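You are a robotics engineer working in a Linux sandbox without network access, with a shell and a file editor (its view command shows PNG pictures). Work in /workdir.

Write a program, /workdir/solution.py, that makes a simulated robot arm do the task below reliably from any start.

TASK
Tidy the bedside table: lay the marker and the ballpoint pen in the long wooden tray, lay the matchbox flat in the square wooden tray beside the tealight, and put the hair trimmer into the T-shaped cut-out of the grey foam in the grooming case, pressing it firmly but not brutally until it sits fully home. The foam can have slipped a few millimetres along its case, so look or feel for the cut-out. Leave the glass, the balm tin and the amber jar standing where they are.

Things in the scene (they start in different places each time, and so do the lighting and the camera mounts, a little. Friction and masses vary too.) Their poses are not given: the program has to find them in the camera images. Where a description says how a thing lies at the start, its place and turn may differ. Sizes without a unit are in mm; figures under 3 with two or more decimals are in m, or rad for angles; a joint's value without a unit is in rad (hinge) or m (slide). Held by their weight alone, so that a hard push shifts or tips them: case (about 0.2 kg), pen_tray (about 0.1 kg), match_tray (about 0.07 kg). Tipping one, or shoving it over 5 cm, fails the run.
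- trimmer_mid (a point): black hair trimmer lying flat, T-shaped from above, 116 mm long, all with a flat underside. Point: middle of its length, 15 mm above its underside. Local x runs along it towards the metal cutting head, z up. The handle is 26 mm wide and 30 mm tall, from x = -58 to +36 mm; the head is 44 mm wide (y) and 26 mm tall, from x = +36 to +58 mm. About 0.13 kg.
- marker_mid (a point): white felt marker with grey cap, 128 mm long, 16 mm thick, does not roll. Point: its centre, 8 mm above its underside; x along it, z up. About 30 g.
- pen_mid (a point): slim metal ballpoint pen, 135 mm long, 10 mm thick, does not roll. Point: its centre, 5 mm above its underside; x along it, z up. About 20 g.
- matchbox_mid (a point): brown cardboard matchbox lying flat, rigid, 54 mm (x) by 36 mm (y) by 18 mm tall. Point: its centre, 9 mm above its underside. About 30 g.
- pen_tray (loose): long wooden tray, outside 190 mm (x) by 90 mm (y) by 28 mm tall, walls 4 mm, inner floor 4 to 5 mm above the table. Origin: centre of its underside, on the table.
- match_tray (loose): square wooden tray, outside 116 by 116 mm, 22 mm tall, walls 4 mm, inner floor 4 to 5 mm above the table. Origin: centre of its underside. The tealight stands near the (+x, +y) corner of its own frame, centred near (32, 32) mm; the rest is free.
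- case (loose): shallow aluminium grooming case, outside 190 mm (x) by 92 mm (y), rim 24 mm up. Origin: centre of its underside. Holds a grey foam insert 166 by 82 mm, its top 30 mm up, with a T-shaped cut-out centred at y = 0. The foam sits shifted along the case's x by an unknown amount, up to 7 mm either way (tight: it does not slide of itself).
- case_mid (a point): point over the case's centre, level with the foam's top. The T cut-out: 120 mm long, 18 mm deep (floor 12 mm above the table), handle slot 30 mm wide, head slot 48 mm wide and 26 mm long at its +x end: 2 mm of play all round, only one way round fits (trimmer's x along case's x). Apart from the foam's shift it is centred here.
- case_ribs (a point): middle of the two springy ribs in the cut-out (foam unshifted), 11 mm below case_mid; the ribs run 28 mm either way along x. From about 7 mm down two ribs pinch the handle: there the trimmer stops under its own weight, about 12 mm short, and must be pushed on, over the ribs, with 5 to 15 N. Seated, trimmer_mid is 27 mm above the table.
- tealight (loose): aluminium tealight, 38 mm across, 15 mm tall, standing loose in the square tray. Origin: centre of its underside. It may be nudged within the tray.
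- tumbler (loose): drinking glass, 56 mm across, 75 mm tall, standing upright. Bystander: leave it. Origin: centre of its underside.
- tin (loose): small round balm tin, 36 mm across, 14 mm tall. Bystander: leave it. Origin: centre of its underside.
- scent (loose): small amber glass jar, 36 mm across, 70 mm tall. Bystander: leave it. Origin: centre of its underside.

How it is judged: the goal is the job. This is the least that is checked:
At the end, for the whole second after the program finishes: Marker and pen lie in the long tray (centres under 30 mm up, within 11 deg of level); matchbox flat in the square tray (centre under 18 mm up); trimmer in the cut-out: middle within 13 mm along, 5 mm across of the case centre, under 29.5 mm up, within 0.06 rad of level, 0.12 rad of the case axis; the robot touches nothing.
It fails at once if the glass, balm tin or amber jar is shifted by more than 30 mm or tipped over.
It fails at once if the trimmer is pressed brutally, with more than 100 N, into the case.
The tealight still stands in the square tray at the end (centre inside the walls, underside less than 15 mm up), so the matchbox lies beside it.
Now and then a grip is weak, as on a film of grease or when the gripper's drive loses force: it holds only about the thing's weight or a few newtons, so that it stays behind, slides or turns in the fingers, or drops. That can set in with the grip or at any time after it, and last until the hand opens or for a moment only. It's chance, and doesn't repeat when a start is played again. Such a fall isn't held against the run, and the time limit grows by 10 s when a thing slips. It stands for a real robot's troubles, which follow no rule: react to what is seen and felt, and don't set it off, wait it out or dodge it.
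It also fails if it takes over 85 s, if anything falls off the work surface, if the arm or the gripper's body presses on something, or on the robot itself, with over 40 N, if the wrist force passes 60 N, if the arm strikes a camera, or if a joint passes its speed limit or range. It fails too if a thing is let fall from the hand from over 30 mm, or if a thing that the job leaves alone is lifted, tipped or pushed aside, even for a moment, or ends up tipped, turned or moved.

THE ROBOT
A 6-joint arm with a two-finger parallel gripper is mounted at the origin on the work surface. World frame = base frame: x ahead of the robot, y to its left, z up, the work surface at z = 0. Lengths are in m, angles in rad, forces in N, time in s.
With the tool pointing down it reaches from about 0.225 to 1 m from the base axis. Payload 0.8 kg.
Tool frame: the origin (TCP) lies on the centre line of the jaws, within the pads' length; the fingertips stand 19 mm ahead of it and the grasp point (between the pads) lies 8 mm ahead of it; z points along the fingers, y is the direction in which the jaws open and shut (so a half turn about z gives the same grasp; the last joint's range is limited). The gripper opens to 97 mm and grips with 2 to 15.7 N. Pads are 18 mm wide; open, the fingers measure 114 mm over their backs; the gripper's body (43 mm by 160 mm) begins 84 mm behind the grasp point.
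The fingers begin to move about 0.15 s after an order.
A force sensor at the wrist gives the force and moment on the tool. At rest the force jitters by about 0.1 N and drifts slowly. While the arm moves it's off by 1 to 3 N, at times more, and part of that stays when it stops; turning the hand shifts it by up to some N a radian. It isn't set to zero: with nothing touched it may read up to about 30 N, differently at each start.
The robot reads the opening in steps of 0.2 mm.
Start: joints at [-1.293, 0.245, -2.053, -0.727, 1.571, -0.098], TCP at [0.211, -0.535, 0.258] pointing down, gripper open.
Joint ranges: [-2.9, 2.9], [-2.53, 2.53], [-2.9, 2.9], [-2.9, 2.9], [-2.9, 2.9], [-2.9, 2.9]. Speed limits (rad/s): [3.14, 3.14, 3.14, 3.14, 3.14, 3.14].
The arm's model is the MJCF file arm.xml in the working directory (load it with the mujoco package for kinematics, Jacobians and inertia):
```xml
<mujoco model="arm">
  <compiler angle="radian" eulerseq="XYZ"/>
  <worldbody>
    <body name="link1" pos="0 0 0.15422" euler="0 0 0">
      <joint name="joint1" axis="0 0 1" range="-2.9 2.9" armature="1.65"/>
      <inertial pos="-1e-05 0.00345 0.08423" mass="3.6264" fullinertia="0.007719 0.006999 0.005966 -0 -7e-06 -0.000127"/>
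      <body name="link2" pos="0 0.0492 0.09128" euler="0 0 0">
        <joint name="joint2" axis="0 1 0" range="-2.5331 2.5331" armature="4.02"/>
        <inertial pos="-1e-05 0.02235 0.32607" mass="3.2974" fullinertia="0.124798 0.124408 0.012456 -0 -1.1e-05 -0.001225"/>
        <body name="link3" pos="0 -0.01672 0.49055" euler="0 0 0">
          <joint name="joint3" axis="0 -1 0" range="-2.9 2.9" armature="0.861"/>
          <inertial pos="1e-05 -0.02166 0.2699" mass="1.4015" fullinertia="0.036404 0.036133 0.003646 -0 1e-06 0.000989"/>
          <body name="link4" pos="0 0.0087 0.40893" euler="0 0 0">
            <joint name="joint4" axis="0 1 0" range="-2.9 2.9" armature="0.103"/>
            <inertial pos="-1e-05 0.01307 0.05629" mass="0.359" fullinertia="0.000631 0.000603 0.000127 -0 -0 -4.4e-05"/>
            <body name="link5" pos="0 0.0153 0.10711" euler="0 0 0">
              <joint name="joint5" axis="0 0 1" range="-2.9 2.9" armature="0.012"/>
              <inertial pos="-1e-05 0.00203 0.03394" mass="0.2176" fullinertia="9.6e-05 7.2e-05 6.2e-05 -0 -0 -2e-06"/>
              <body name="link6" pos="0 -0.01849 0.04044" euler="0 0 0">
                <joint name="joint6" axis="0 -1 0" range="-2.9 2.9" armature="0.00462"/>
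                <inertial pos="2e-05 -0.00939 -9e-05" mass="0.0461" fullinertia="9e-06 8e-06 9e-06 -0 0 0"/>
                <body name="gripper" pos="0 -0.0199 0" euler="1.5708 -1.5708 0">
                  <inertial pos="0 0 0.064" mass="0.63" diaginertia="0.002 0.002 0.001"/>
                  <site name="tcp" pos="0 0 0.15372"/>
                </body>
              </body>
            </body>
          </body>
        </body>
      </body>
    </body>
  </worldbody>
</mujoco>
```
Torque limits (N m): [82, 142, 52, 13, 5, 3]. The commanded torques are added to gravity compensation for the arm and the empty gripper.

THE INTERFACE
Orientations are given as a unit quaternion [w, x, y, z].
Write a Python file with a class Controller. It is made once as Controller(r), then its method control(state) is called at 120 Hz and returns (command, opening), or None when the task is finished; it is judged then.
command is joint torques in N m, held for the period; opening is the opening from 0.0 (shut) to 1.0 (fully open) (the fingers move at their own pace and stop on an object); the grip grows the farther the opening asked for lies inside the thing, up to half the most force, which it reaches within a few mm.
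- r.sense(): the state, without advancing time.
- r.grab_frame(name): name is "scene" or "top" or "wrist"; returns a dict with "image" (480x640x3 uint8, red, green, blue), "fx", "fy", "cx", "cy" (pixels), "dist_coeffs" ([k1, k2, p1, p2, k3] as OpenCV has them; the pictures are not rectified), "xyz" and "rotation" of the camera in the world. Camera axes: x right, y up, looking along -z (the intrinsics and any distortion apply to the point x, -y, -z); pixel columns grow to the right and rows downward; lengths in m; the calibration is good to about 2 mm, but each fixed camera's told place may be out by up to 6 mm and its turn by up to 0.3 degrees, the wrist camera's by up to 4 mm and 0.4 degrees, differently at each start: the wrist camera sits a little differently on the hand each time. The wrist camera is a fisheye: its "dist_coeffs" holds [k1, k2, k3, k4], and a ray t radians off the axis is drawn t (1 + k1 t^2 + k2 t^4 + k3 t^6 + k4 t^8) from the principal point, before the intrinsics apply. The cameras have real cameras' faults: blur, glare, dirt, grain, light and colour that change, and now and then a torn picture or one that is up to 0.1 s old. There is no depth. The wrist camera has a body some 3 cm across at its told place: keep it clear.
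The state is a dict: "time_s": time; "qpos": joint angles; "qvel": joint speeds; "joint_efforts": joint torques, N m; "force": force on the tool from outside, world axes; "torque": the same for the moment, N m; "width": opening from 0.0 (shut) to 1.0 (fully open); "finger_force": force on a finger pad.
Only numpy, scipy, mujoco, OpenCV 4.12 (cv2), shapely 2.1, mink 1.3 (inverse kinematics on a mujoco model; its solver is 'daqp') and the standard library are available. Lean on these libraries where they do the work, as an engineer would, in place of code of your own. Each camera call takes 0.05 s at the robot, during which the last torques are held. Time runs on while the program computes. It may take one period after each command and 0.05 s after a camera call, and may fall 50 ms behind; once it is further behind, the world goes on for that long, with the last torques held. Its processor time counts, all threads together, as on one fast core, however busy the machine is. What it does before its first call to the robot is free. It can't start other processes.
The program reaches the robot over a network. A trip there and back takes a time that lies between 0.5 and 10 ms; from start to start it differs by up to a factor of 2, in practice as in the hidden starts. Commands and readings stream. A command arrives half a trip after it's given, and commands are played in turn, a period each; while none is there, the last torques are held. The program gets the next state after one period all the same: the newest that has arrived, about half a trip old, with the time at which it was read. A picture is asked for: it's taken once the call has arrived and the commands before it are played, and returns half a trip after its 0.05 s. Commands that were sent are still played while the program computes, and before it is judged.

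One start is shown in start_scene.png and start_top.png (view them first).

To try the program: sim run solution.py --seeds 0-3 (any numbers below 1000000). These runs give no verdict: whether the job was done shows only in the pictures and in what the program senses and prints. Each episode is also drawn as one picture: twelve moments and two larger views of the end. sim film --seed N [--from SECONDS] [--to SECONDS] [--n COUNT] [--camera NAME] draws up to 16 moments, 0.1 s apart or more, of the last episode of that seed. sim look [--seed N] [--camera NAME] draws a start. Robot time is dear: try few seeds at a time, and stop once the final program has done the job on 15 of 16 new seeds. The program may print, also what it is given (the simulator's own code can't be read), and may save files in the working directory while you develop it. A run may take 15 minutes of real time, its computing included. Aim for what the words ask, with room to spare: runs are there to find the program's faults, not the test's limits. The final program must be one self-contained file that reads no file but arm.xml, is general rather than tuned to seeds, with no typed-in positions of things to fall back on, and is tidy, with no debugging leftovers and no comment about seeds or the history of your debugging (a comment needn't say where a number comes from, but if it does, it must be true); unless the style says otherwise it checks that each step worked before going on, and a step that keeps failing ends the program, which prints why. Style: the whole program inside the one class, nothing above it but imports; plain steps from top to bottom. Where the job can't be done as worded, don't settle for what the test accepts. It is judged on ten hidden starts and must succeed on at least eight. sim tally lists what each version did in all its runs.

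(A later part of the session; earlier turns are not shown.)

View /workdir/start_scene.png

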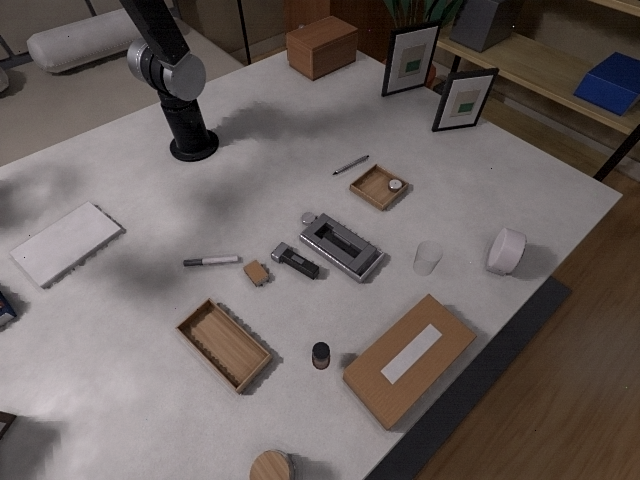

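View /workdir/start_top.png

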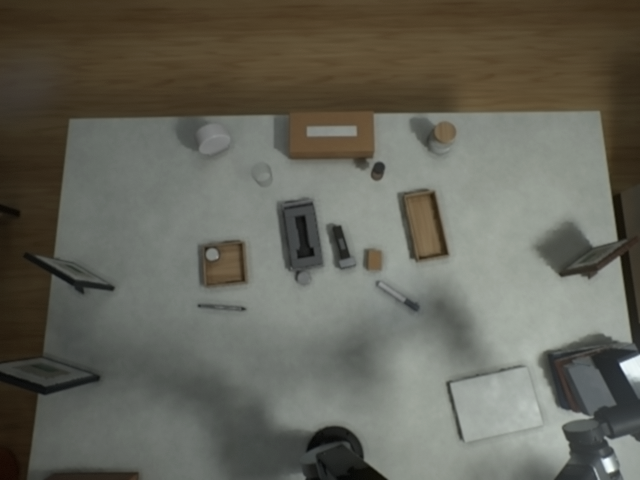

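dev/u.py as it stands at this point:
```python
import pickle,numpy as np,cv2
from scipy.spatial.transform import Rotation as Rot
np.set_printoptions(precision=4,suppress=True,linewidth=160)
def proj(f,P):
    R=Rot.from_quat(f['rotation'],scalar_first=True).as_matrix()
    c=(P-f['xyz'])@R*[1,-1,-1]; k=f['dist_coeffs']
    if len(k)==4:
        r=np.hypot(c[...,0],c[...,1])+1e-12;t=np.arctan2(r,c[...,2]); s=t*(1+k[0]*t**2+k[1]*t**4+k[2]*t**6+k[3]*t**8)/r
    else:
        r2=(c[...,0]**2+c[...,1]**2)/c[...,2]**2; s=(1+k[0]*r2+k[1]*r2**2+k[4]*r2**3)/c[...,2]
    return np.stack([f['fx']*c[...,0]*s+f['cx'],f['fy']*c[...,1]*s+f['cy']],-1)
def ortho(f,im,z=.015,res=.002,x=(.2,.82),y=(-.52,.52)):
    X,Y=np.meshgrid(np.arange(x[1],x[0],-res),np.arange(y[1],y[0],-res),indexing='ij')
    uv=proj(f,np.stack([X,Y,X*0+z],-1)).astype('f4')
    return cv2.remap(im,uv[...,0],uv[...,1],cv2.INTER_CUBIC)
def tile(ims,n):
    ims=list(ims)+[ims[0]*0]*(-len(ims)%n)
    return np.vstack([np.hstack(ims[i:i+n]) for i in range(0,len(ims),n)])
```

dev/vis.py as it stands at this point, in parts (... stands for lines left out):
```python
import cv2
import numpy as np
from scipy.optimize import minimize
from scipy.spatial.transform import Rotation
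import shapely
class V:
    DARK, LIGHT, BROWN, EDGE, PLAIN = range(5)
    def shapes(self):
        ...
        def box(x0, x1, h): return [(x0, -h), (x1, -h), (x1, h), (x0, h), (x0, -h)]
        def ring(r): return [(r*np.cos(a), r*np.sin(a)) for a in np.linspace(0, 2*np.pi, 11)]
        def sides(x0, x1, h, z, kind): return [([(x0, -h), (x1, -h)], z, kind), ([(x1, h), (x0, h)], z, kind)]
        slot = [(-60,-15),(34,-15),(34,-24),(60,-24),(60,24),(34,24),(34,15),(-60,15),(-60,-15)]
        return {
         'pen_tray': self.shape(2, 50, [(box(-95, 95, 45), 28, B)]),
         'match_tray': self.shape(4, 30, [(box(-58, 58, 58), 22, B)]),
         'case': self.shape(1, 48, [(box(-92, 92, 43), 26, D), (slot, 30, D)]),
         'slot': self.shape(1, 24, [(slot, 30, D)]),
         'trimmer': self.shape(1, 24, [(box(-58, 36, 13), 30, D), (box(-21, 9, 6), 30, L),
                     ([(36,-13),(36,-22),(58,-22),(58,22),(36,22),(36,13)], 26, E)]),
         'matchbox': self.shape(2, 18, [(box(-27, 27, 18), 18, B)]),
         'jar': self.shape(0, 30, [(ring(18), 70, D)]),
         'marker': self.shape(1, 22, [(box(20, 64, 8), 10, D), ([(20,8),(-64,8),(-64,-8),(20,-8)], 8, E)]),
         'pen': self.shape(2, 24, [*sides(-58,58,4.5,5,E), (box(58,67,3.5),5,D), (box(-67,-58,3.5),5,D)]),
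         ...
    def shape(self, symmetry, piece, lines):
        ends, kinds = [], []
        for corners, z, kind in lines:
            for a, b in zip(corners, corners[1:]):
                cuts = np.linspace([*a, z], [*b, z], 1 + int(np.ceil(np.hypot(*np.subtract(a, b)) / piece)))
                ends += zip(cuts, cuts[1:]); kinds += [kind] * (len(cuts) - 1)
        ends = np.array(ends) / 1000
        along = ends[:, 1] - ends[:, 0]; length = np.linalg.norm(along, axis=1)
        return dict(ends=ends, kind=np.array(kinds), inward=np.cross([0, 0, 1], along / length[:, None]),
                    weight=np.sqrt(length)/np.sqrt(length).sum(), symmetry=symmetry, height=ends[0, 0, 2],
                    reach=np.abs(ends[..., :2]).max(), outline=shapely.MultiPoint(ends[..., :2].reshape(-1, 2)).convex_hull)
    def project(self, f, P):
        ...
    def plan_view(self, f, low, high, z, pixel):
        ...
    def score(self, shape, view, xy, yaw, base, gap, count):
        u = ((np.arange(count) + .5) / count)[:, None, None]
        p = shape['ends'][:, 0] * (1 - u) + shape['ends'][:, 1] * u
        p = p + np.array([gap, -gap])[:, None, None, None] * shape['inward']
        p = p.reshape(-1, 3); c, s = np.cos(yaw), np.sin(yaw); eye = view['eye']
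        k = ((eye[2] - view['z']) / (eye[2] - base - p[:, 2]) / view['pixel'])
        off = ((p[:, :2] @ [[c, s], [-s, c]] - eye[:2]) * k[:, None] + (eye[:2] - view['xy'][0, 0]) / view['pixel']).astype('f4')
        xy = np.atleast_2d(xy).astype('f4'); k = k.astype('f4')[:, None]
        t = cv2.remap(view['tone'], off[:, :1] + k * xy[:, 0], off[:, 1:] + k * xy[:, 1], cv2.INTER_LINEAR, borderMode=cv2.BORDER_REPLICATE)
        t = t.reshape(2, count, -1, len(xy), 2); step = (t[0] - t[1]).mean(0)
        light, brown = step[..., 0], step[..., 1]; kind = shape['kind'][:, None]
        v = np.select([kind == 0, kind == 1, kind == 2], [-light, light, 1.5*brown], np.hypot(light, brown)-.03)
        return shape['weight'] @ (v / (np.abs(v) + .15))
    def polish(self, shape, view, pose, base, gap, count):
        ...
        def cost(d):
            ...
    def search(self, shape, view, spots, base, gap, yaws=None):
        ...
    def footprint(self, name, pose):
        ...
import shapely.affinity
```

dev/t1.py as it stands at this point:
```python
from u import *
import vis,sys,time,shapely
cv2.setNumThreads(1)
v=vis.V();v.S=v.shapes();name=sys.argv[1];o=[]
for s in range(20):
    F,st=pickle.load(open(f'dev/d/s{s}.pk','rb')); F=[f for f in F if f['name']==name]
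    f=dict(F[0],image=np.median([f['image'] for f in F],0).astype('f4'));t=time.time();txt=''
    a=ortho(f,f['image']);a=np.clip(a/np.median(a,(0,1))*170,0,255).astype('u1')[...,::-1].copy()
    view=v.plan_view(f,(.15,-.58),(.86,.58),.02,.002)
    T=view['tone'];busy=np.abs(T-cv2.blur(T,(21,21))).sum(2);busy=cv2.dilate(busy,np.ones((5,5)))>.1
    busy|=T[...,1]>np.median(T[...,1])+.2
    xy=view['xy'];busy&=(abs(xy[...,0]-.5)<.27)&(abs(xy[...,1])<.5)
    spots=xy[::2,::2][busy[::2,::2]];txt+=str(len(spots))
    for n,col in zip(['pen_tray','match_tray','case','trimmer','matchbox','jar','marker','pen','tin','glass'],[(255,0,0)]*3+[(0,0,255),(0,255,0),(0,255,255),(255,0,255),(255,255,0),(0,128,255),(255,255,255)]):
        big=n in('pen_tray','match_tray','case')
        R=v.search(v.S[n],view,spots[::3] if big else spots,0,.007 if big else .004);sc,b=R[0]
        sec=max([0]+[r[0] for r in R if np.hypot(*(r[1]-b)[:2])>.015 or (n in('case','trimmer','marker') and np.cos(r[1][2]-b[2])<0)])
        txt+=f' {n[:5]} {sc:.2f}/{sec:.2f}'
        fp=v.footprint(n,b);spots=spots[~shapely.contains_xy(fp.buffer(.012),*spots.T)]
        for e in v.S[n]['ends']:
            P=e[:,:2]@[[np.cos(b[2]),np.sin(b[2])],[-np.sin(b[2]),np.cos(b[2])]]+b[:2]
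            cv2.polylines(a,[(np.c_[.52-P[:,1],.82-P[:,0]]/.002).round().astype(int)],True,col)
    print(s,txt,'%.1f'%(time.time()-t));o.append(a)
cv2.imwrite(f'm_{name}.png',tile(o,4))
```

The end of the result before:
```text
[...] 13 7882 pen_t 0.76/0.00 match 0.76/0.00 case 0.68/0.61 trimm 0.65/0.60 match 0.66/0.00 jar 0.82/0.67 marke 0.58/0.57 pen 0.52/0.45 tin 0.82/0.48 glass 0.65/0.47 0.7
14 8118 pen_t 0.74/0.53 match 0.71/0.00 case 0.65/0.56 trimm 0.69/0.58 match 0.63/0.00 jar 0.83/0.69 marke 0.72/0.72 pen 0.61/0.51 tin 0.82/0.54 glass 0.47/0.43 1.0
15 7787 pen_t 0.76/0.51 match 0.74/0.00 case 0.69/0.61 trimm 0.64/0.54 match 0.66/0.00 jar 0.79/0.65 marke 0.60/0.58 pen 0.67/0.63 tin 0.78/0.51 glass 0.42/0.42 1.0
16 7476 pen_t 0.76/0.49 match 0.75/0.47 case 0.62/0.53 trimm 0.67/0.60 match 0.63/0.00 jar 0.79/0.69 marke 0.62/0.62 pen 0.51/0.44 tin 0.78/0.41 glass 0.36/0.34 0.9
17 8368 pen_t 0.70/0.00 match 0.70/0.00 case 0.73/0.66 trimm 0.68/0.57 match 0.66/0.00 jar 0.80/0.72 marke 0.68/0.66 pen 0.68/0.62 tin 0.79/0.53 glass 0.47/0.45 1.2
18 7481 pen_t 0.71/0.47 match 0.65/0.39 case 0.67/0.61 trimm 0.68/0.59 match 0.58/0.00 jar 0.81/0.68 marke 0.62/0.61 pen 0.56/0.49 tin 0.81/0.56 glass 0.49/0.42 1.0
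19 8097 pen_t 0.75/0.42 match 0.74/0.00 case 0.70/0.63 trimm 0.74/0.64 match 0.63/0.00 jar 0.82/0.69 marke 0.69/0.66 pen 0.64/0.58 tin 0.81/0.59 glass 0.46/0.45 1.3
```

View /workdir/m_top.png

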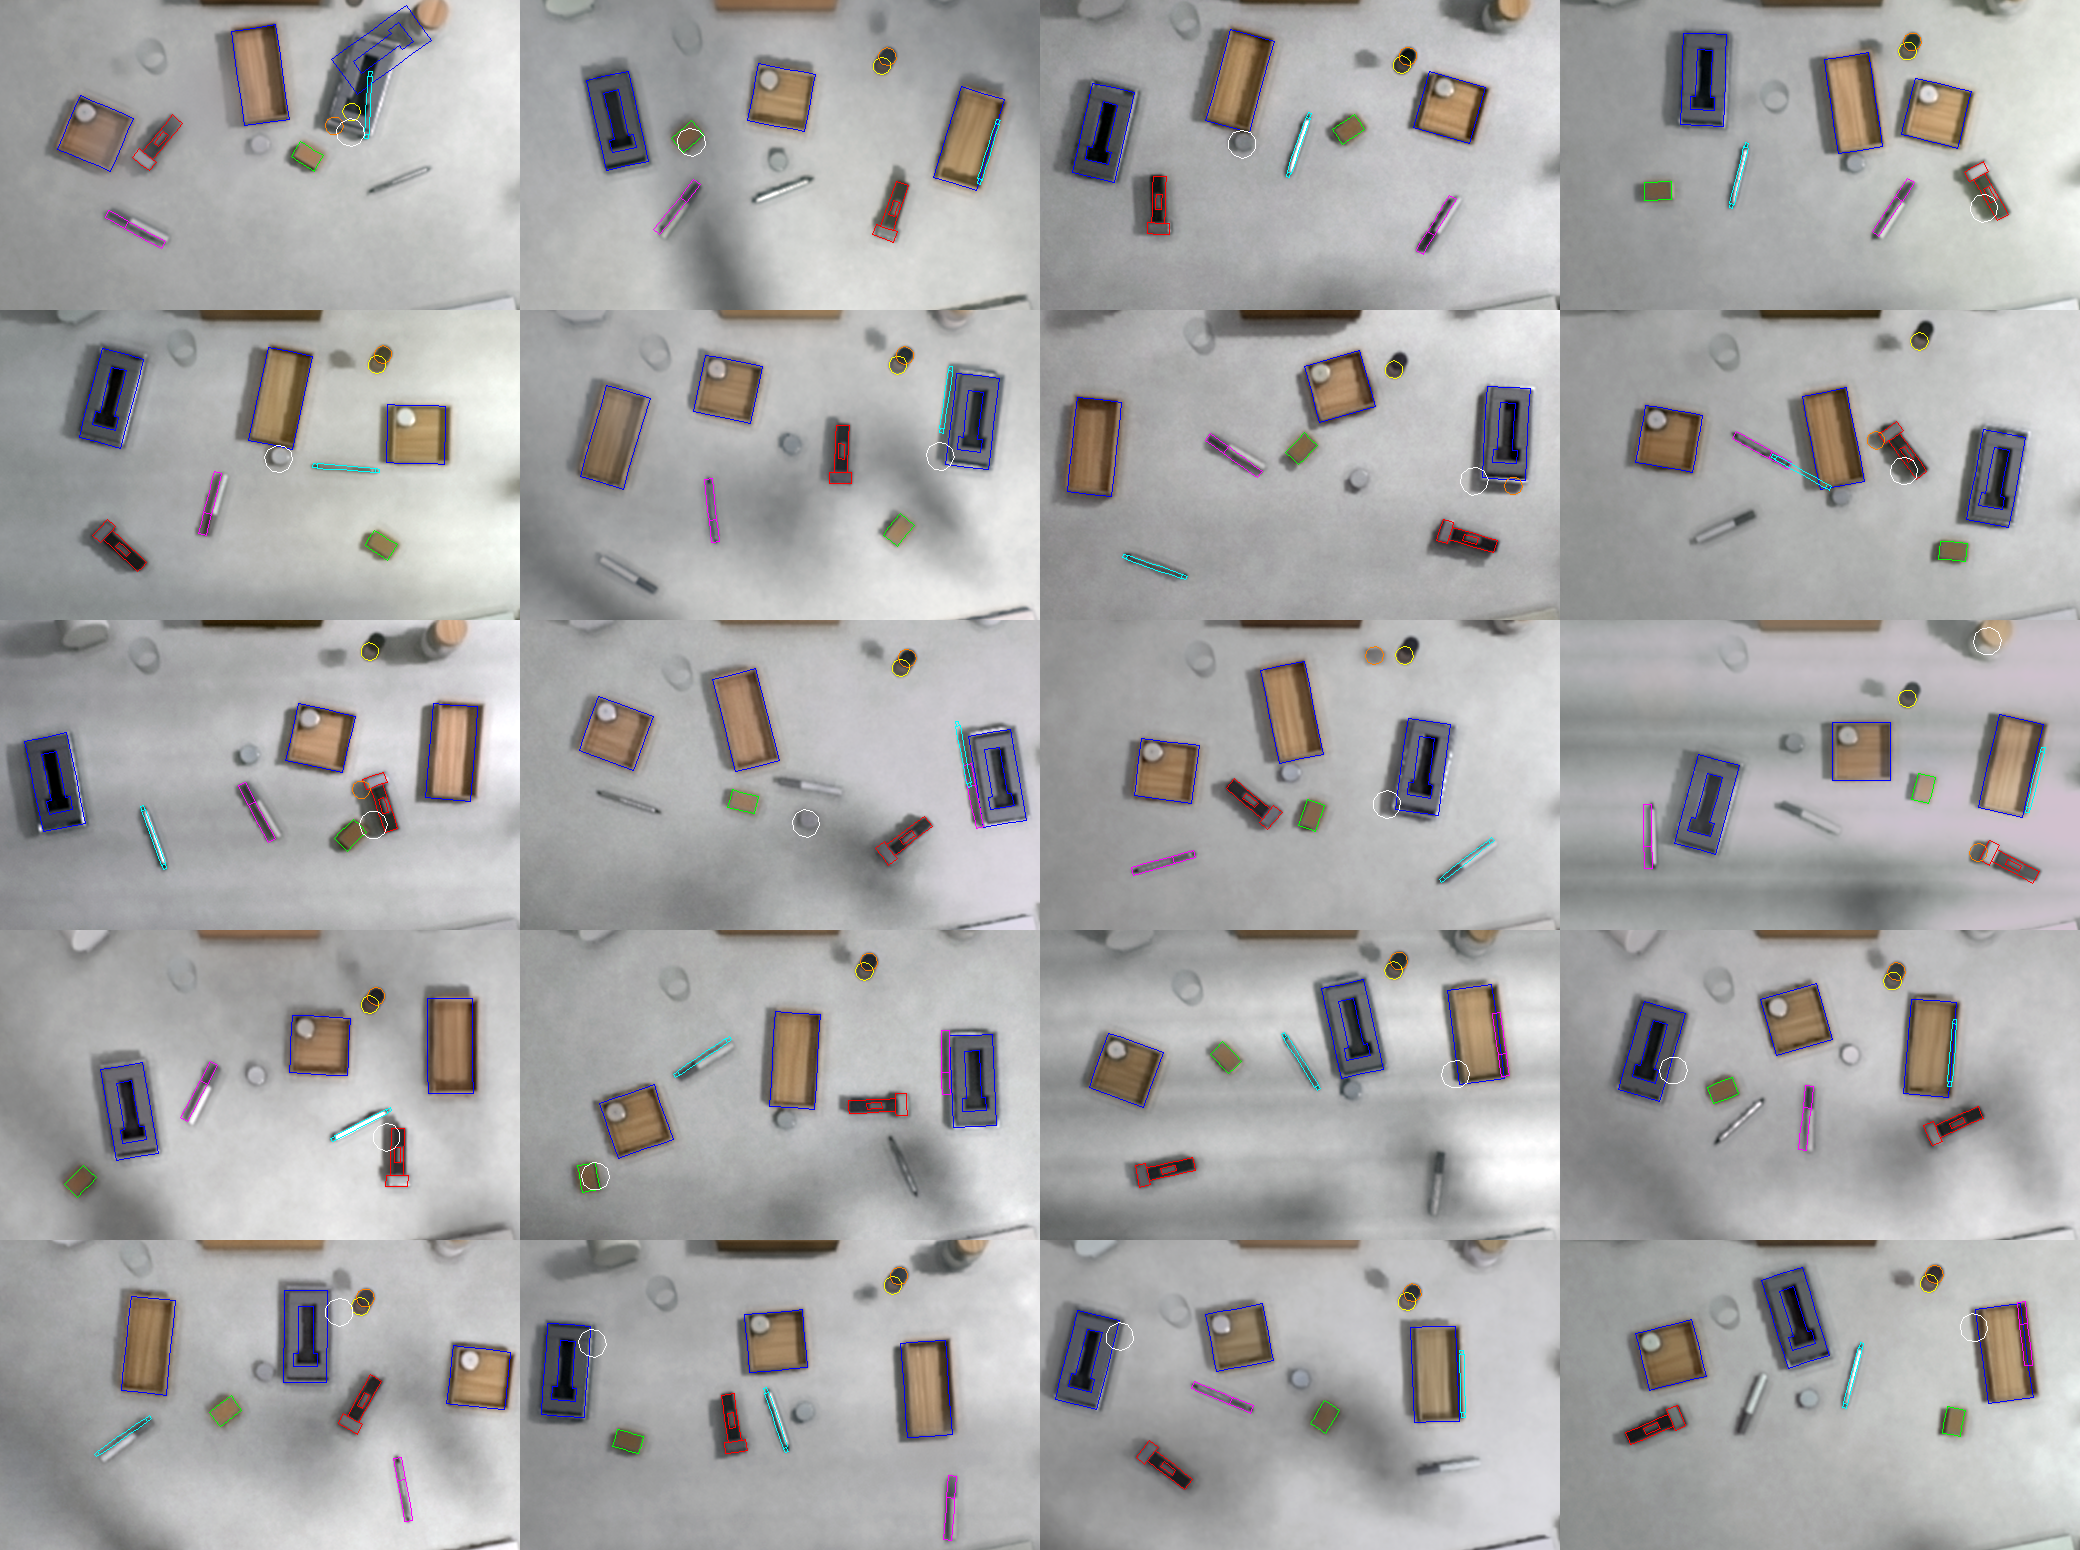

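```bash
cd /workdir; python - <<'E'
s=open('dev/vis.py').read()
s=s.replace("""[(box(20, 64, 8), 10, D), ([(20,8),(-64,8),(-64,-8),(20,-8)], 8, E)]),""","""[(box(20, 64, 8), 10, D), ([(20,8),(-64,8),(-64,-8),(20,-8)], 8, L), *[([(20,5),(20,-5)],10,D)]*3, *sides(-92,-74,7,8,P)]),""")
s=s.replace("""[*sides(-58,58,4.5,5,E), (box(58,67,3.5),5,D), (box(-67,-58,3.5),5,D)]),""","""[*sides(-58,58,4.5,5,E), ([(58,-3.5),(67,-3.5),(67,3.5),(58,3.5)],5,D), ([(-58,3.5),(-67,3.5),(-67,-3.5),(-58,-3.5)],5,D), *sides(76,92,4.5,5,P), *sides(-92,-76,4.5,5,P)]),""")
s=s.replace("""v = np.select([kind == 0, kind == 1, kind == 2], [-light, light, 1.5*brown], np.hypot(light, brown)-.03)
        return shape['weight'] @ (v / (np.abs(v) + .15))""","""size = np.hypot(light, brown)-.03
        v = np.nan_to_num(np.select([kind == 0, kind == 1, kind == 2, kind == 3], [-light, light, 1.5*brown, size], -size/2))
        return shape['weight'] @ (v / (np.abs(v) + .15))""")
s=s.replace("reach=np.abs(ends[..., :2]).max(), outline=shapely.MultiPoint(ends[..., :2]","reach=np.abs(ends[np.array(kinds)!=4, :, :2]).max(), outline=shapely.MultiPoint(ends[np.array(kinds)!=4, :, :2]")
open('dev/vis.py','w').write(s)
s=open('dev/t1.py').read()
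s=s.replace("spots[::3] if big else spots,0,.007 if big else .004","spots,0,.006 if big else .004")
s=s.replace("        for e in","        view['tone'][shapely.contains_xy(fp.buffer(.006),xy[...,0],xy[...,1])]=np.nan\n        for e in").replace(",'tin','glass'","").replace("'jar',","")
open('dev/t1.py','w').write(s)
E
export OMP_NUM_THREADS=1; python dev/t1.py top > t.txt & python dev/t1.py scene; wait; cat t.txt
```

View /workdir/m_top.png

```text
0 8431 pen_t 0.74/0.47 match 0.66/0.46 case 0.61/0.55 trimm 0.67/0.61 match 0.69/0.00 marke 0.57/0.39 pen 0.49/0.42 1.1
1 9118 pen_t 0.80/0.53 match 0.79/0.43 case 0.80/0.71 trimm 0.52/0.42 match 0.70/0.00 marke 0.46/0.44 pen 0.58/0.47 1.2
2 9250 pen_t 0.78/0.64 match 0.79/0.43 case 0.70/0.61 trimm 0.60/0.49 match 0.72/0.71 marke 0.54/0.40 pen 0.52/0.45 1.2
3 8749 pen_t 0.77/0.67 match 0.78/0.41 case 0.64/0.59 trimm 0.69/0.53 match 0.68/0.67 marke 0.52/0.40 pen 0.45/0.37 1.1
4 8867 pen_t 0.78/0.50 match 0.78/0.41 case 0.66/0.61 trimm 0.57/0.47 match 0.65/0.00 marke 0.64/0.41 pen 0.51/0.41 1.2
5 9248 pen_t 0.72/0.45 match 0.76/0.42 case 0.73/0.63 trimm 0.71/0.63 match 0.71/0.00 marke 0.55/0.44 pen 0.62/0.43 1.2
6 8728 pen_t 0.72/0.61 match 0.77/0.42 case 0.68/0.55 trimm 0.69/0.51 match 0.71/0.00 marke 0.57/0.45 pen 0.49/0.38 1.1
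7 9024 pen_t 0.78/0.00 match 0.75/0.47 case 0.71/0.63 trimm 0.69/0.52 match 0.69/0.00 marke 0.53/0.36 pen 0.50/0.38 1.1
8 8713 pen_t 0.75/0.49 match 0.74/0.39 case 0.71/0.63 trimm 0.76/0.60 match 0.69/0.00 marke 0.52/0.40 pen 0.55/0.40 1.1
9 9257 pen_t 0.74/0.44 match 0.72/0.41 case 0.63/0.53 trimm 0.70/0.60 match 0.67/0.00 marke 0.59/0.45 pen 0.60/0.48 1.2
10 8889 pen_t 0.76/0.44 match 0.71/0.45 case 0.63/0.56 trimm 0.54/0.49 match 0.68/0.00 marke 0.59/0.45 pen 0.62/0.47 1.1
11 9680 pen_t 0.85/0.57 match 0.81/0.00 case 0.67/0.60 trimm 0.59/0.47 match 0.71/0.00 marke 0.59/0.40 pen 0.55/0.00 1.3
12 8357 pen_t 0.77/0.53 match 0.76/0.39 case 0.73/0.64 trimm 0.51/0.50 match 0.64/0.00 marke 0.55/0.43 pen 0.52/0.44 1.1
13 8746 pen_t 0.79/0.00 match 0.66/0.46 case 0.65/0.56 trimm 0.58/0.48 match 0.62/0.00 marke 0.61/0.40 pen 0.59/0.40 1.2
14 9249 pen_t 0.79/0.50 match 0.73/0.41 case 0.72/0.63 trimm 0.69/0.63 match 0.69/0.00 marke 0.44/0.36 pen 0.50/0.41 1.6
15 8880 pen_t 0.79/0.51 match 0.76/0.42 case 0.77/0.68 trimm 0.56/0.42 match 0.71/0.00 marke 0.48/0.46 pen 0.64/0.47 1.2
16 7898 pen_t 0.67/0.48 match 0.47/0.36 case 0.64/0.58 trimm 0.61/0.46 match 0.65/0.00 marke 0.51/0.45 pen 0.47/0.46 1.1
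17 8825 pen_t 0.78/0.52 match 0.77/0.42 case 0.73/0.64 trimm 0.55/0.47 match 0.63/0.00 marke 0.47/0.38 pen 0.43/0.39 1.3
18 9256 pen_t 0.77/0.49 match 0.72/0.00 case 0.70/0.64 trimm 0.66/0.51 match 0.68/0.00 marke 0.51/0.41 pen 0.57/0.52 1.3
19 8610 pen_t 0.80/0.53 match 0.71/0.00 case 0.68/0.61 trimm 0.75/0.57 match 0.68/0.00 marke 0.66/0.43 pen 0.56/0.39 1.2
0 7201 pen_t 0.71/0.47 match 0.54/0.34 case 0.46/0.45 trimm 0.61/0.46 match 0.65/0.00 marke 0.58/0.38 pen 0.41/0.39 0.9
1 7689 pen_t 0.75/0.48 match 0.70/0.00 case 0.74/0.66 trimm 0.62/0.54 match 0.65/0.00 marke 0.54/0.38 pen 0.54/0.00 1.0
2 8611 pen_t 0.77/0.48 match 0.76/0.48 case 0.67/0.61 trimm 0.73/0.61 match 0.67/0.00 marke 0.59/0.44 pen 0.60/0.00 1.1
3 8126 pen_t 0.73/0.46 match 0.70/0.45 case 0.60/0.55 trimm 0.59/0.46 match 0.63/0.00 marke 0.59/0.43 pen 0.57/0.39 1.0
4 8274 pen_t 0.76/0.43 match 0.72/0.43 case 0.67/0.61 trimm 0.72/0.62 match 0.63/0.54 marke 0.60/0.41 pen 0.52/0.38 1.0
5 7552 pen_t 0.62/0.00 match 0.65/0.00 case 0.70/0.62 trimm 0.71/0.59 match 0.61/0.00 marke 0.50/0.36 pen 0.44/0.37 0.9
6 9000 pen_t 0.75/0.00 match 0.71/0.40 case 0.73/0.65 trimm 0.71/0.56 match 0.67/0.00 marke 0.58/0.41 pen 0.50/0.39 1.1
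7 8439 pen_t 0.78/0.00 match 0.74/0.00 case 0.64/0.55 trimm 0.67/0.55 match 0.65/0.00 marke 0.53/0.36 pen 0.54/0.40 1.0
8 8685 pen_t 0.71/0.46 match 0.70/0.39 case 0.74/0.66 trimm 0.67/0.53 match 0.69/0.00 marke 0.60/0.42 pen 0.61/0.46 1.1
9 7604 pen_t 0.70/0.47 match 0.64/0.00 case 0.69/0.61 trimm 0.61/0.52 match 0.59/0.00 marke 0.45/0.36 pen 0.38/0.37 0.9
10 8057 pen_t 0.75/0.00 match 0.70/0.42 case 0.61/0.54 trimm 0.71/0.60 match 0.63/0.00 marke 0.48/0.36 pen 0.45/0.37 1.0
11 7128 pen_t 0.66/0.00 match 0.62/0.00 case 0.58/0.51 trimm 0.58/0.41 match 0.52/0.00 marke 0.45/0.35 pen 0.54/0.00 0.8
12 7808 pen_t 0.76/0.47 match 0.71/0.00 case 0.59/0.52 trimm 0.63/0.59 match 0.65/0.00 marke 0.62/0.43 pen 0.59/0.44 0.9
13 7882 pen_t 0.74/0.00 match 0.73/0.00 case 0.70/0.62 trimm 0.65/0.60 match 0.66/0.00 marke 0.57/0.37 pen 0.37/0.37 1.1
14 8118 pen_t 0.72/0.51 match 0.69/0.43 case 0.63/0.54 trimm 0.69/0.58 match 0.63/0.00 marke 0.51/0.40 pen 0.54/0.40 1.1
15 7787 pen_t 0.75/0.50 match 0.72/0.42 case 0.67/0.59 trimm 0.64/0.54 match 0.66/0.00 marke 0.56/0.36 pen 0.47/0.34 1.0
16 7476 pen_t 0.73/0.47 match 0.74/0.44 case 0.61/0.53 trimm 0.67/0.60 match 0.63/0.00 marke 0.59/0.39 pen 0.55/0.00 1.0
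17 8368 pen_t 0.68/0.00 match 0.68/0.00 case 0.73/0.65 trimm 0.68/0.57 match 0.66/0.00 marke 0.47/0.39 pen 0.60/0.42 1.2
18 7481 pen_t 0.69/0.46 match 0.62/0.37 case 0.66/0.60 trimm 0.68/0.59 match 0.58/0.00 marke 0.49/0.35 pen 0.50/0.36 1.0
19 8097 pen_t 0.74/0.00 match 0.72/0.00 case 0.69/0.61 trimm 0.74/0.64 match 0.63/0.00 marke 0.62/0.41 pen 0.54/0.33 1.1
```

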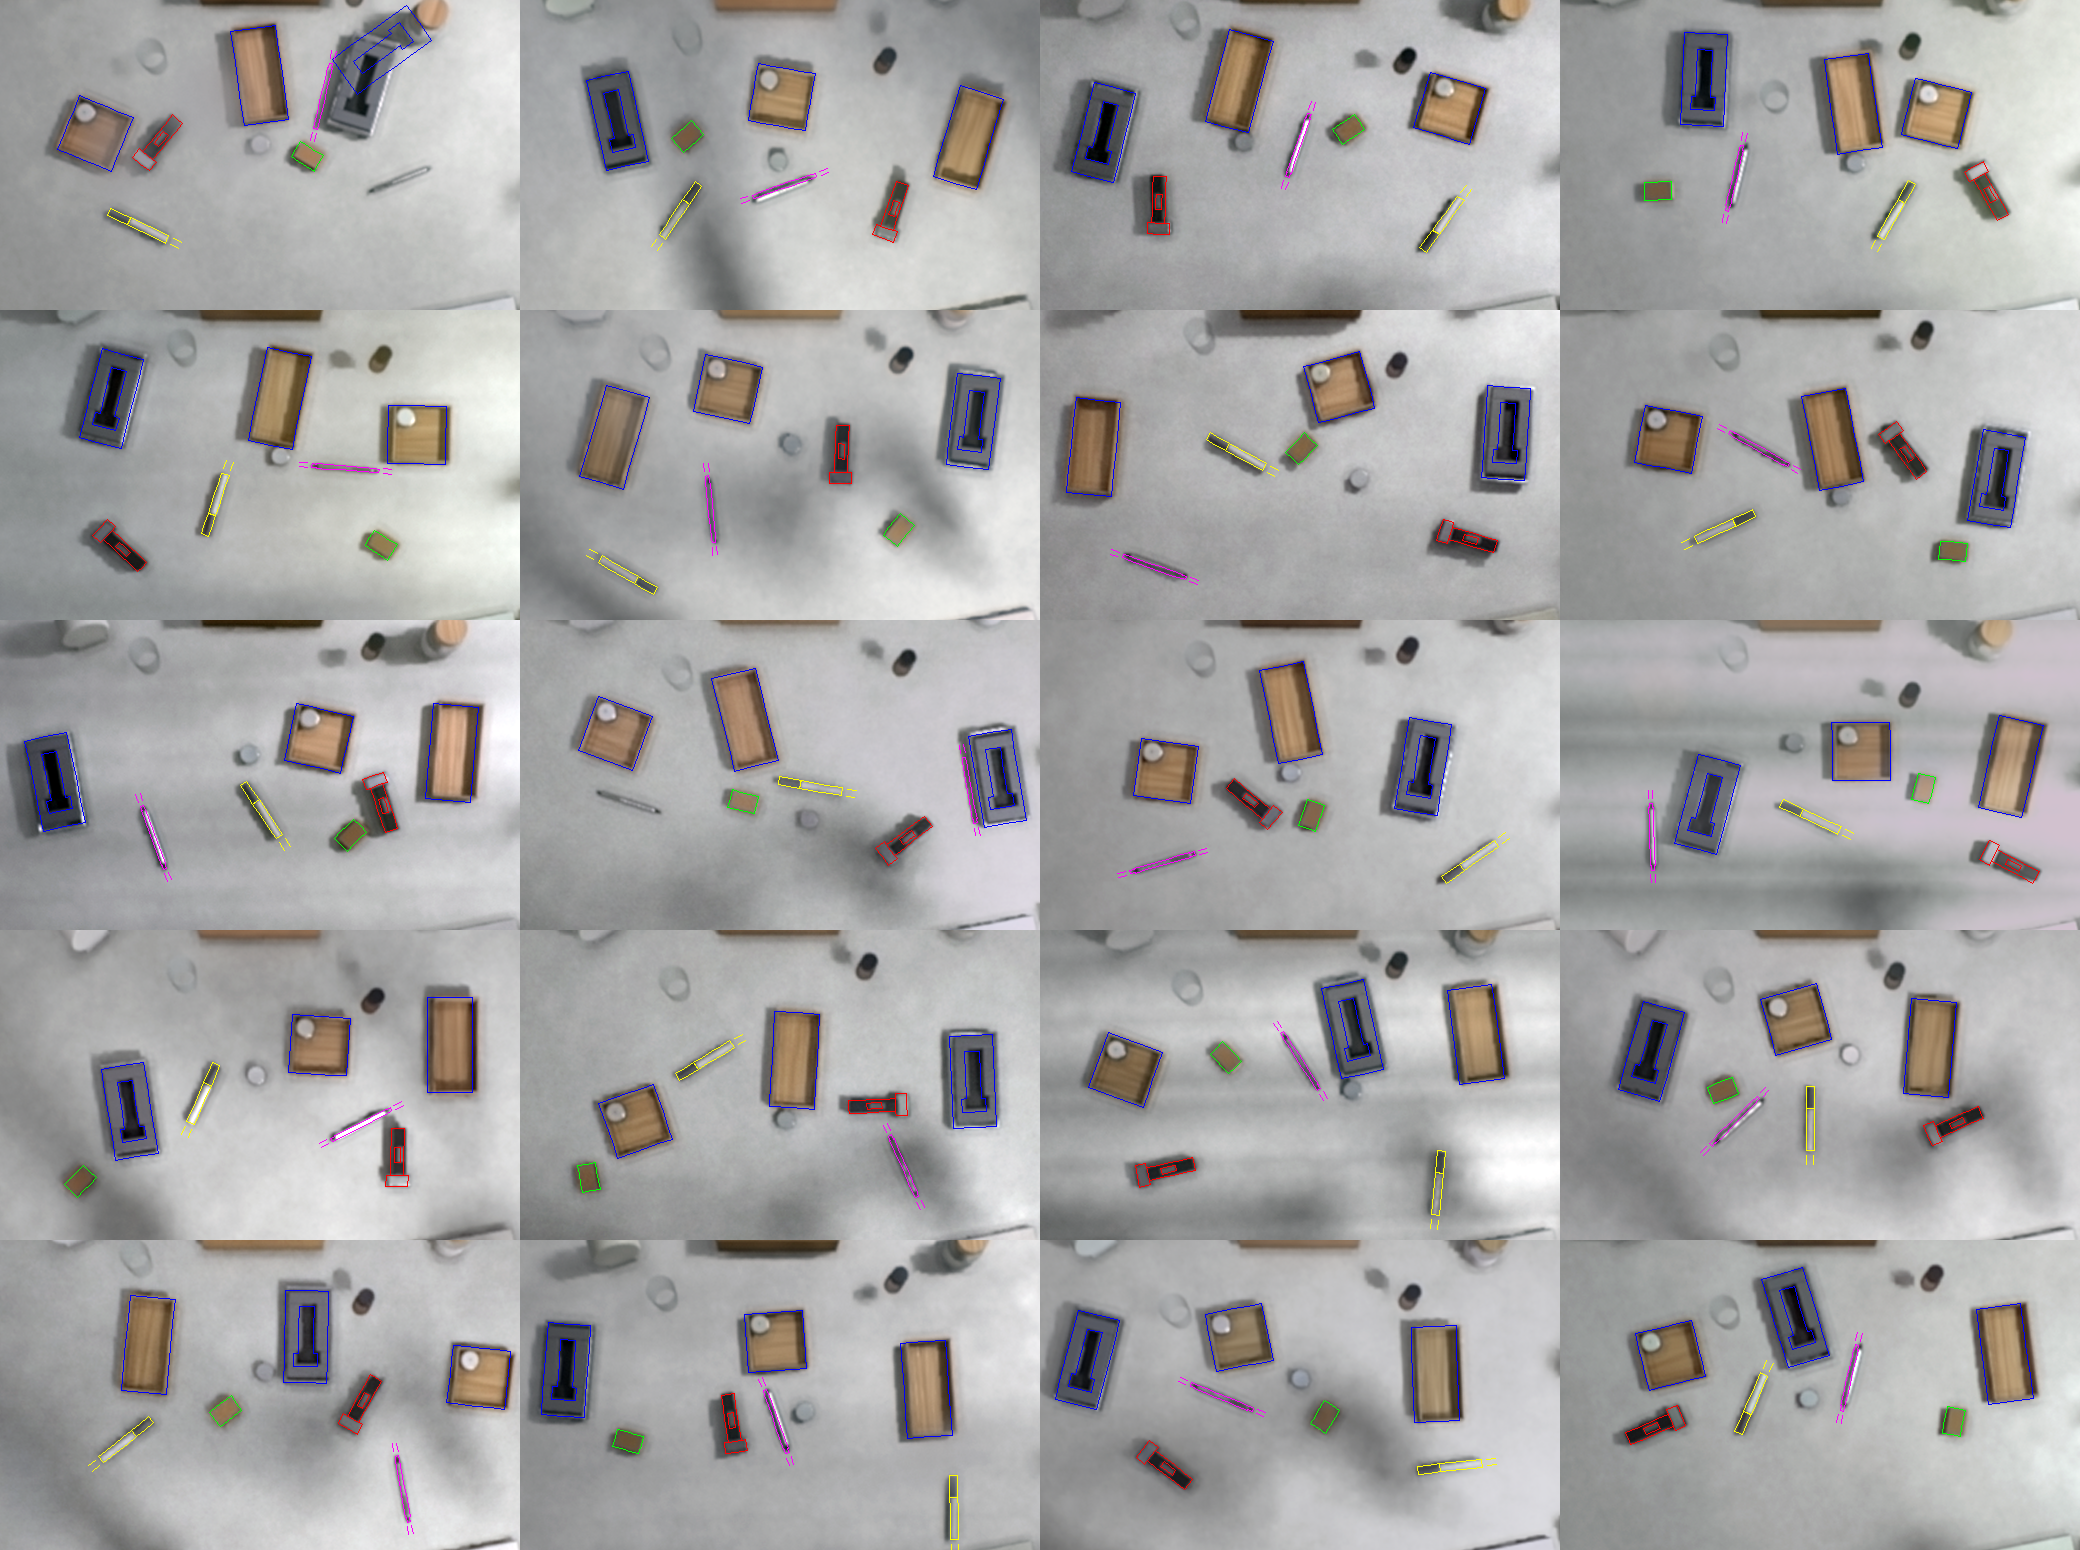

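```bash
cd /workdir; python - <<'E'
s=open('dev/vis.py').read()
s=s.replace("""ends, kinds = [], []
        for corners, z, kind in lines:""","""ends, kinds, spreads = [], [], []
        for corners, z, kind, *spread in lines:""").replace("kinds += [kind] * (len(cuts) - 1)","kinds += [kind] * (len(cuts) - 1); spreads += (spread or [0]) * (len(cuts) - 1)")
s=s.replace("dict(ends=ends,","dict(spread=np.array(spreads)[:,None]/1000, ends=ends,")
s=s.replace("p + np.array([gap, -gap])[:, None, None, None] * shape['inward']","p + np.array([1, -1])[:, None, None, None] * (gap + shape['spread']) * shape['inward']")
s=s.replace("[(box(-92, 92, 43), 26, D), (slot, 30, D)]","[(box(-92, 92, 43), 26, D), (box(-100, 100, 52), 26, D, 16), (slot, 30, D)]")
s=s.replace("*sides(76,92,4.5,5,P),","([(-48,0),(48,0)],5,P,14), *sides(76,92,4.5,5,P),")
open('dev/vis.py','w').write(s)
E
cat > dev/t1.py <<'E'
from u import *
import vis,sys,time,shapely
cv2.setNumThreads(1)
v=vis.V();v.S=v.shapes();o=[]
for s in range(20):
    F0,st=pickle.load(open(f'dev/d/s{s}.pk','rb'));t=time.time();txt='';views=[]
    for name in ['scene','top']:
        F=[f for f in F0 if f['name']==name]
        f=dict(F[0],image=np.median([f['image'] for f in F],0).astype('f4'))
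        view=v.plan_view(f,(.15,-.58),(.86,.58),.02,.002);views.append(view)
        T=view['tone'];busy=np.abs(T-cv2.blur(T,(21,21))).sum(2);busy=cv2.dilate(busy,np.ones((5,5)))>.08
        busy|=T[...,1]>np.median(T[...,1])+.2
        xy=view['xy'];busy&=(abs(xy[...,0]-.5)<.27)&(abs(xy[...,1])<.5);view['busy']=busy
    a=ortho(f,f['image']);a=np.clip(a/np.median(a,(0,1))*170,0,255).astype('u1')[...,::-1].copy()
    for n,col in zip(['pen_tray','match_tray','case','trimmer','matchbox','marker','pen'],[(255,0,0)]*3+[(0,0,255),(0,255,0),(0,255,255),(255,0,255)]):
        big=n in('pen_tray','match_tray','case');k=3 if big else 2
        R=[v.search(v.S[n],w,xy[::k,::k][(w['busy']&np.isfinite(w['tone'][...,0]))[::k,::k]],0,.006 if big else .004) for w in views]
        sym=v.S[n]['symmetry']
        P=sorted([((sa+sb if np.hypot(*(pa-pb)[:2])<.025 and np.cos(sym*(pa[2]-pb[2]))>np.cos(.25*sym) else max(sa,sb)),pa,pb) for sa,pa in R[0] for sb,pb in R[1]],key=lambda x:-x[0])
        sc,pa,b=P[0]
        sec=max([0]+[r[0] for r in P if np.hypot(*(r[2]-b)[:2])>.03]);txt+=f' {n[:5]} {sc:.2f}/{sec:.2f} {np.hypot(*(pa-b)[:2])*1000:2.0f}'
        for w,p in zip(views,(pa,b)): w['tone'][shapely.contains_xy(v.footprint(n,p).buffer(.004),xy[...,0],xy[...,1])]=np.nan
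        for e in v.S[n]['ends']:
            P=e[:,:2]@[[np.cos(b[2]),np.sin(b[2])],[-np.sin(b[2]),np.cos(b[2])]]+b[:2]
            cv2.polylines(a,[(np.c_[.52-P[:,1],.82-P[:,0]]/.002).round().astype(int)],True,col)
    print(s,txt,'%.1f'%(time.time()-t));o.append(a)
cv2.imwrite(f'm_top.png',tile(o,4))
E
export OMP_NUM_THREADS=1; python dev/t1.py
```

View /workdir/m_top.png

```text
0  pen_t 1.44/0.91  5 match 1.20/0.00  1 case 1.15/1.04  9 trimm 1.28/0.67 13 match 1.33/0.00  8 marke 1.15/0.77 13 pen 0.73/0.41  7 4.4
1  pen_t 1.54/1.28 17 match 1.48/0.00 18 case 1.55/0.00 13 trimm 0.62/0.52 34 match 1.35/0.00 14 marke 1.00/0.74  8 pen 0.88/0.00  9 4.7
2  pen_t 1.56/0.00  4 match 1.56/0.86  1 case 1.45/0.74  8 trimm 1.33/0.60  5 match 1.39/0.00  4 marke 1.13/0.54  9 pen 0.89/0.42  3 3.4
3  pen_t 1.50/1.01 11 match 1.47/0.00  9 case 1.34/1.16  2 trimm 1.28/0.69  6 match 1.30/0.00  7 marke 1.11/0.77  4 pen 0.82/0.37  6 2.6
4  pen_t 1.55/0.78 13 match 1.50/0.00 14 case 1.41/1.14  4 trimm 1.29/0.00  6 match 1.29/0.65 12 marke 1.24/0.64  6 pen 0.85/0.62  4 2.5
5  pen_t 1.34/0.00  9 match 1.41/0.00 10 case 1.47/0.00  8 trimm 1.42/0.00  6 match 1.32/0.00  8 marke 1.04/0.55  5 pen 0.83/0.49  7 2.6
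6  pen_t 1.47/0.00  8 match 1.48/0.00  8 case 1.47/0.00  5 trimm 1.40/0.69  4 match 1.38/0.00  7 marke 1.15/0.75  5 pen 0.82/0.41  9 2.7
7  pen_t 1.56/0.00  9 match 1.49/0.00 10 case 1.45/0.00  5 trimm 1.37/0.69  4 match 1.33/0.00  7 marke 1.06/0.53 10 pen 0.82/0.38  3 2.5
8  pen_t 1.46/0.00 20 match 1.44/0.00 17 case 1.48/0.00 10 trimm 1.43/0.76  8 match 1.38/0.00 13 marke 1.12/0.52  5 pen 0.91/0.45 16 2.8
9  pen_t 1.44/0.00 10 match 1.36/0.00  4 case 1.39/0.00  5 trimm 1.31/0.00  9 match 1.26/0.00  5 marke 1.05/0.59 10 pen 0.78/0.47  7 3.1
10  pen_t 1.51/0.00  8 match 1.41/0.00 11 case 1.36/0.69  7 trimm 1.25/0.00  6 match 1.31/0.00  5 marke 1.06/0.59  6 pen 0.86/0.48  4 2.7
11  pen_t 1.51/0.00 15 match 1.44/0.00 14 case 1.35/1.17  8 trimm 1.17/0.59  7 match 1.23/0.00  5 marke 1.03/0.72  4 pen 0.80/0.00  4 3.0
12  pen_t 1.52/0.00 13 match 1.47/0.00 12 case 1.33/1.15 16 trimm 1.14/0.00 10 match 1.29/0.00 10 marke 1.17/0.55  7 pen 0.89/0.00 11 2.6
13  pen_t 1.53/0.00  7 match 1.40/0.00 14 case 1.42/0.00  7 trimm 1.23/0.00  7 match 1.27/0.00 12 marke 1.18/0.61  8 pen 0.41/0.41 383 2.8
14  pen_t 1.51/0.00 11 match 1.41/0.00 10 case 1.43/0.74  4 trimm 1.39/0.00  0 match 1.33/0.00 11 marke 0.95/0.44  5 pen 0.83/0.42  6 3.7
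15  pen_t 1.53/0.00 12 match 1.48/0.00 11 case 1.49/0.00  6 trimm 1.21/0.83  1 match 1.38/0.00  7 marke 1.05/0.48  4 pen 0.93/0.00  3 4.2
16  pen_t 1.40/0.00 13 match 1.21/0.47 10 case 1.32/0.00 13 trimm 1.28/0.00 13 match 1.28/0.00 14 marke 1.10/0.51 12 pen 0.83/0.00 20 3.9
17  pen_t 1.47/0.00 25 match 1.44/0.00 18 case 1.51/0.00 13 trimm 1.23/0.55 16 match 1.29/0.00 22 marke 0.94/0.47  7 pen 0.84/0.62 11 3.4
18  pen_t 1.46/0.00 13 match 1.34/0.00 10 case 1.42/0.73  7 trimm 1.35/0.00  6 match 1.27/0.00  6 marke 1.00/0.75  4 pen 0.84/0.45  9 2.7
19  pen_t 1.54/0.00 13 match 1.43/0.00  4 case 1.43/0.00  9 trimm 1.49/0.00  6 match 1.31/0.00 11 marke 1.28/0.66 11 pen 0.89/0.46  7 2.9
```

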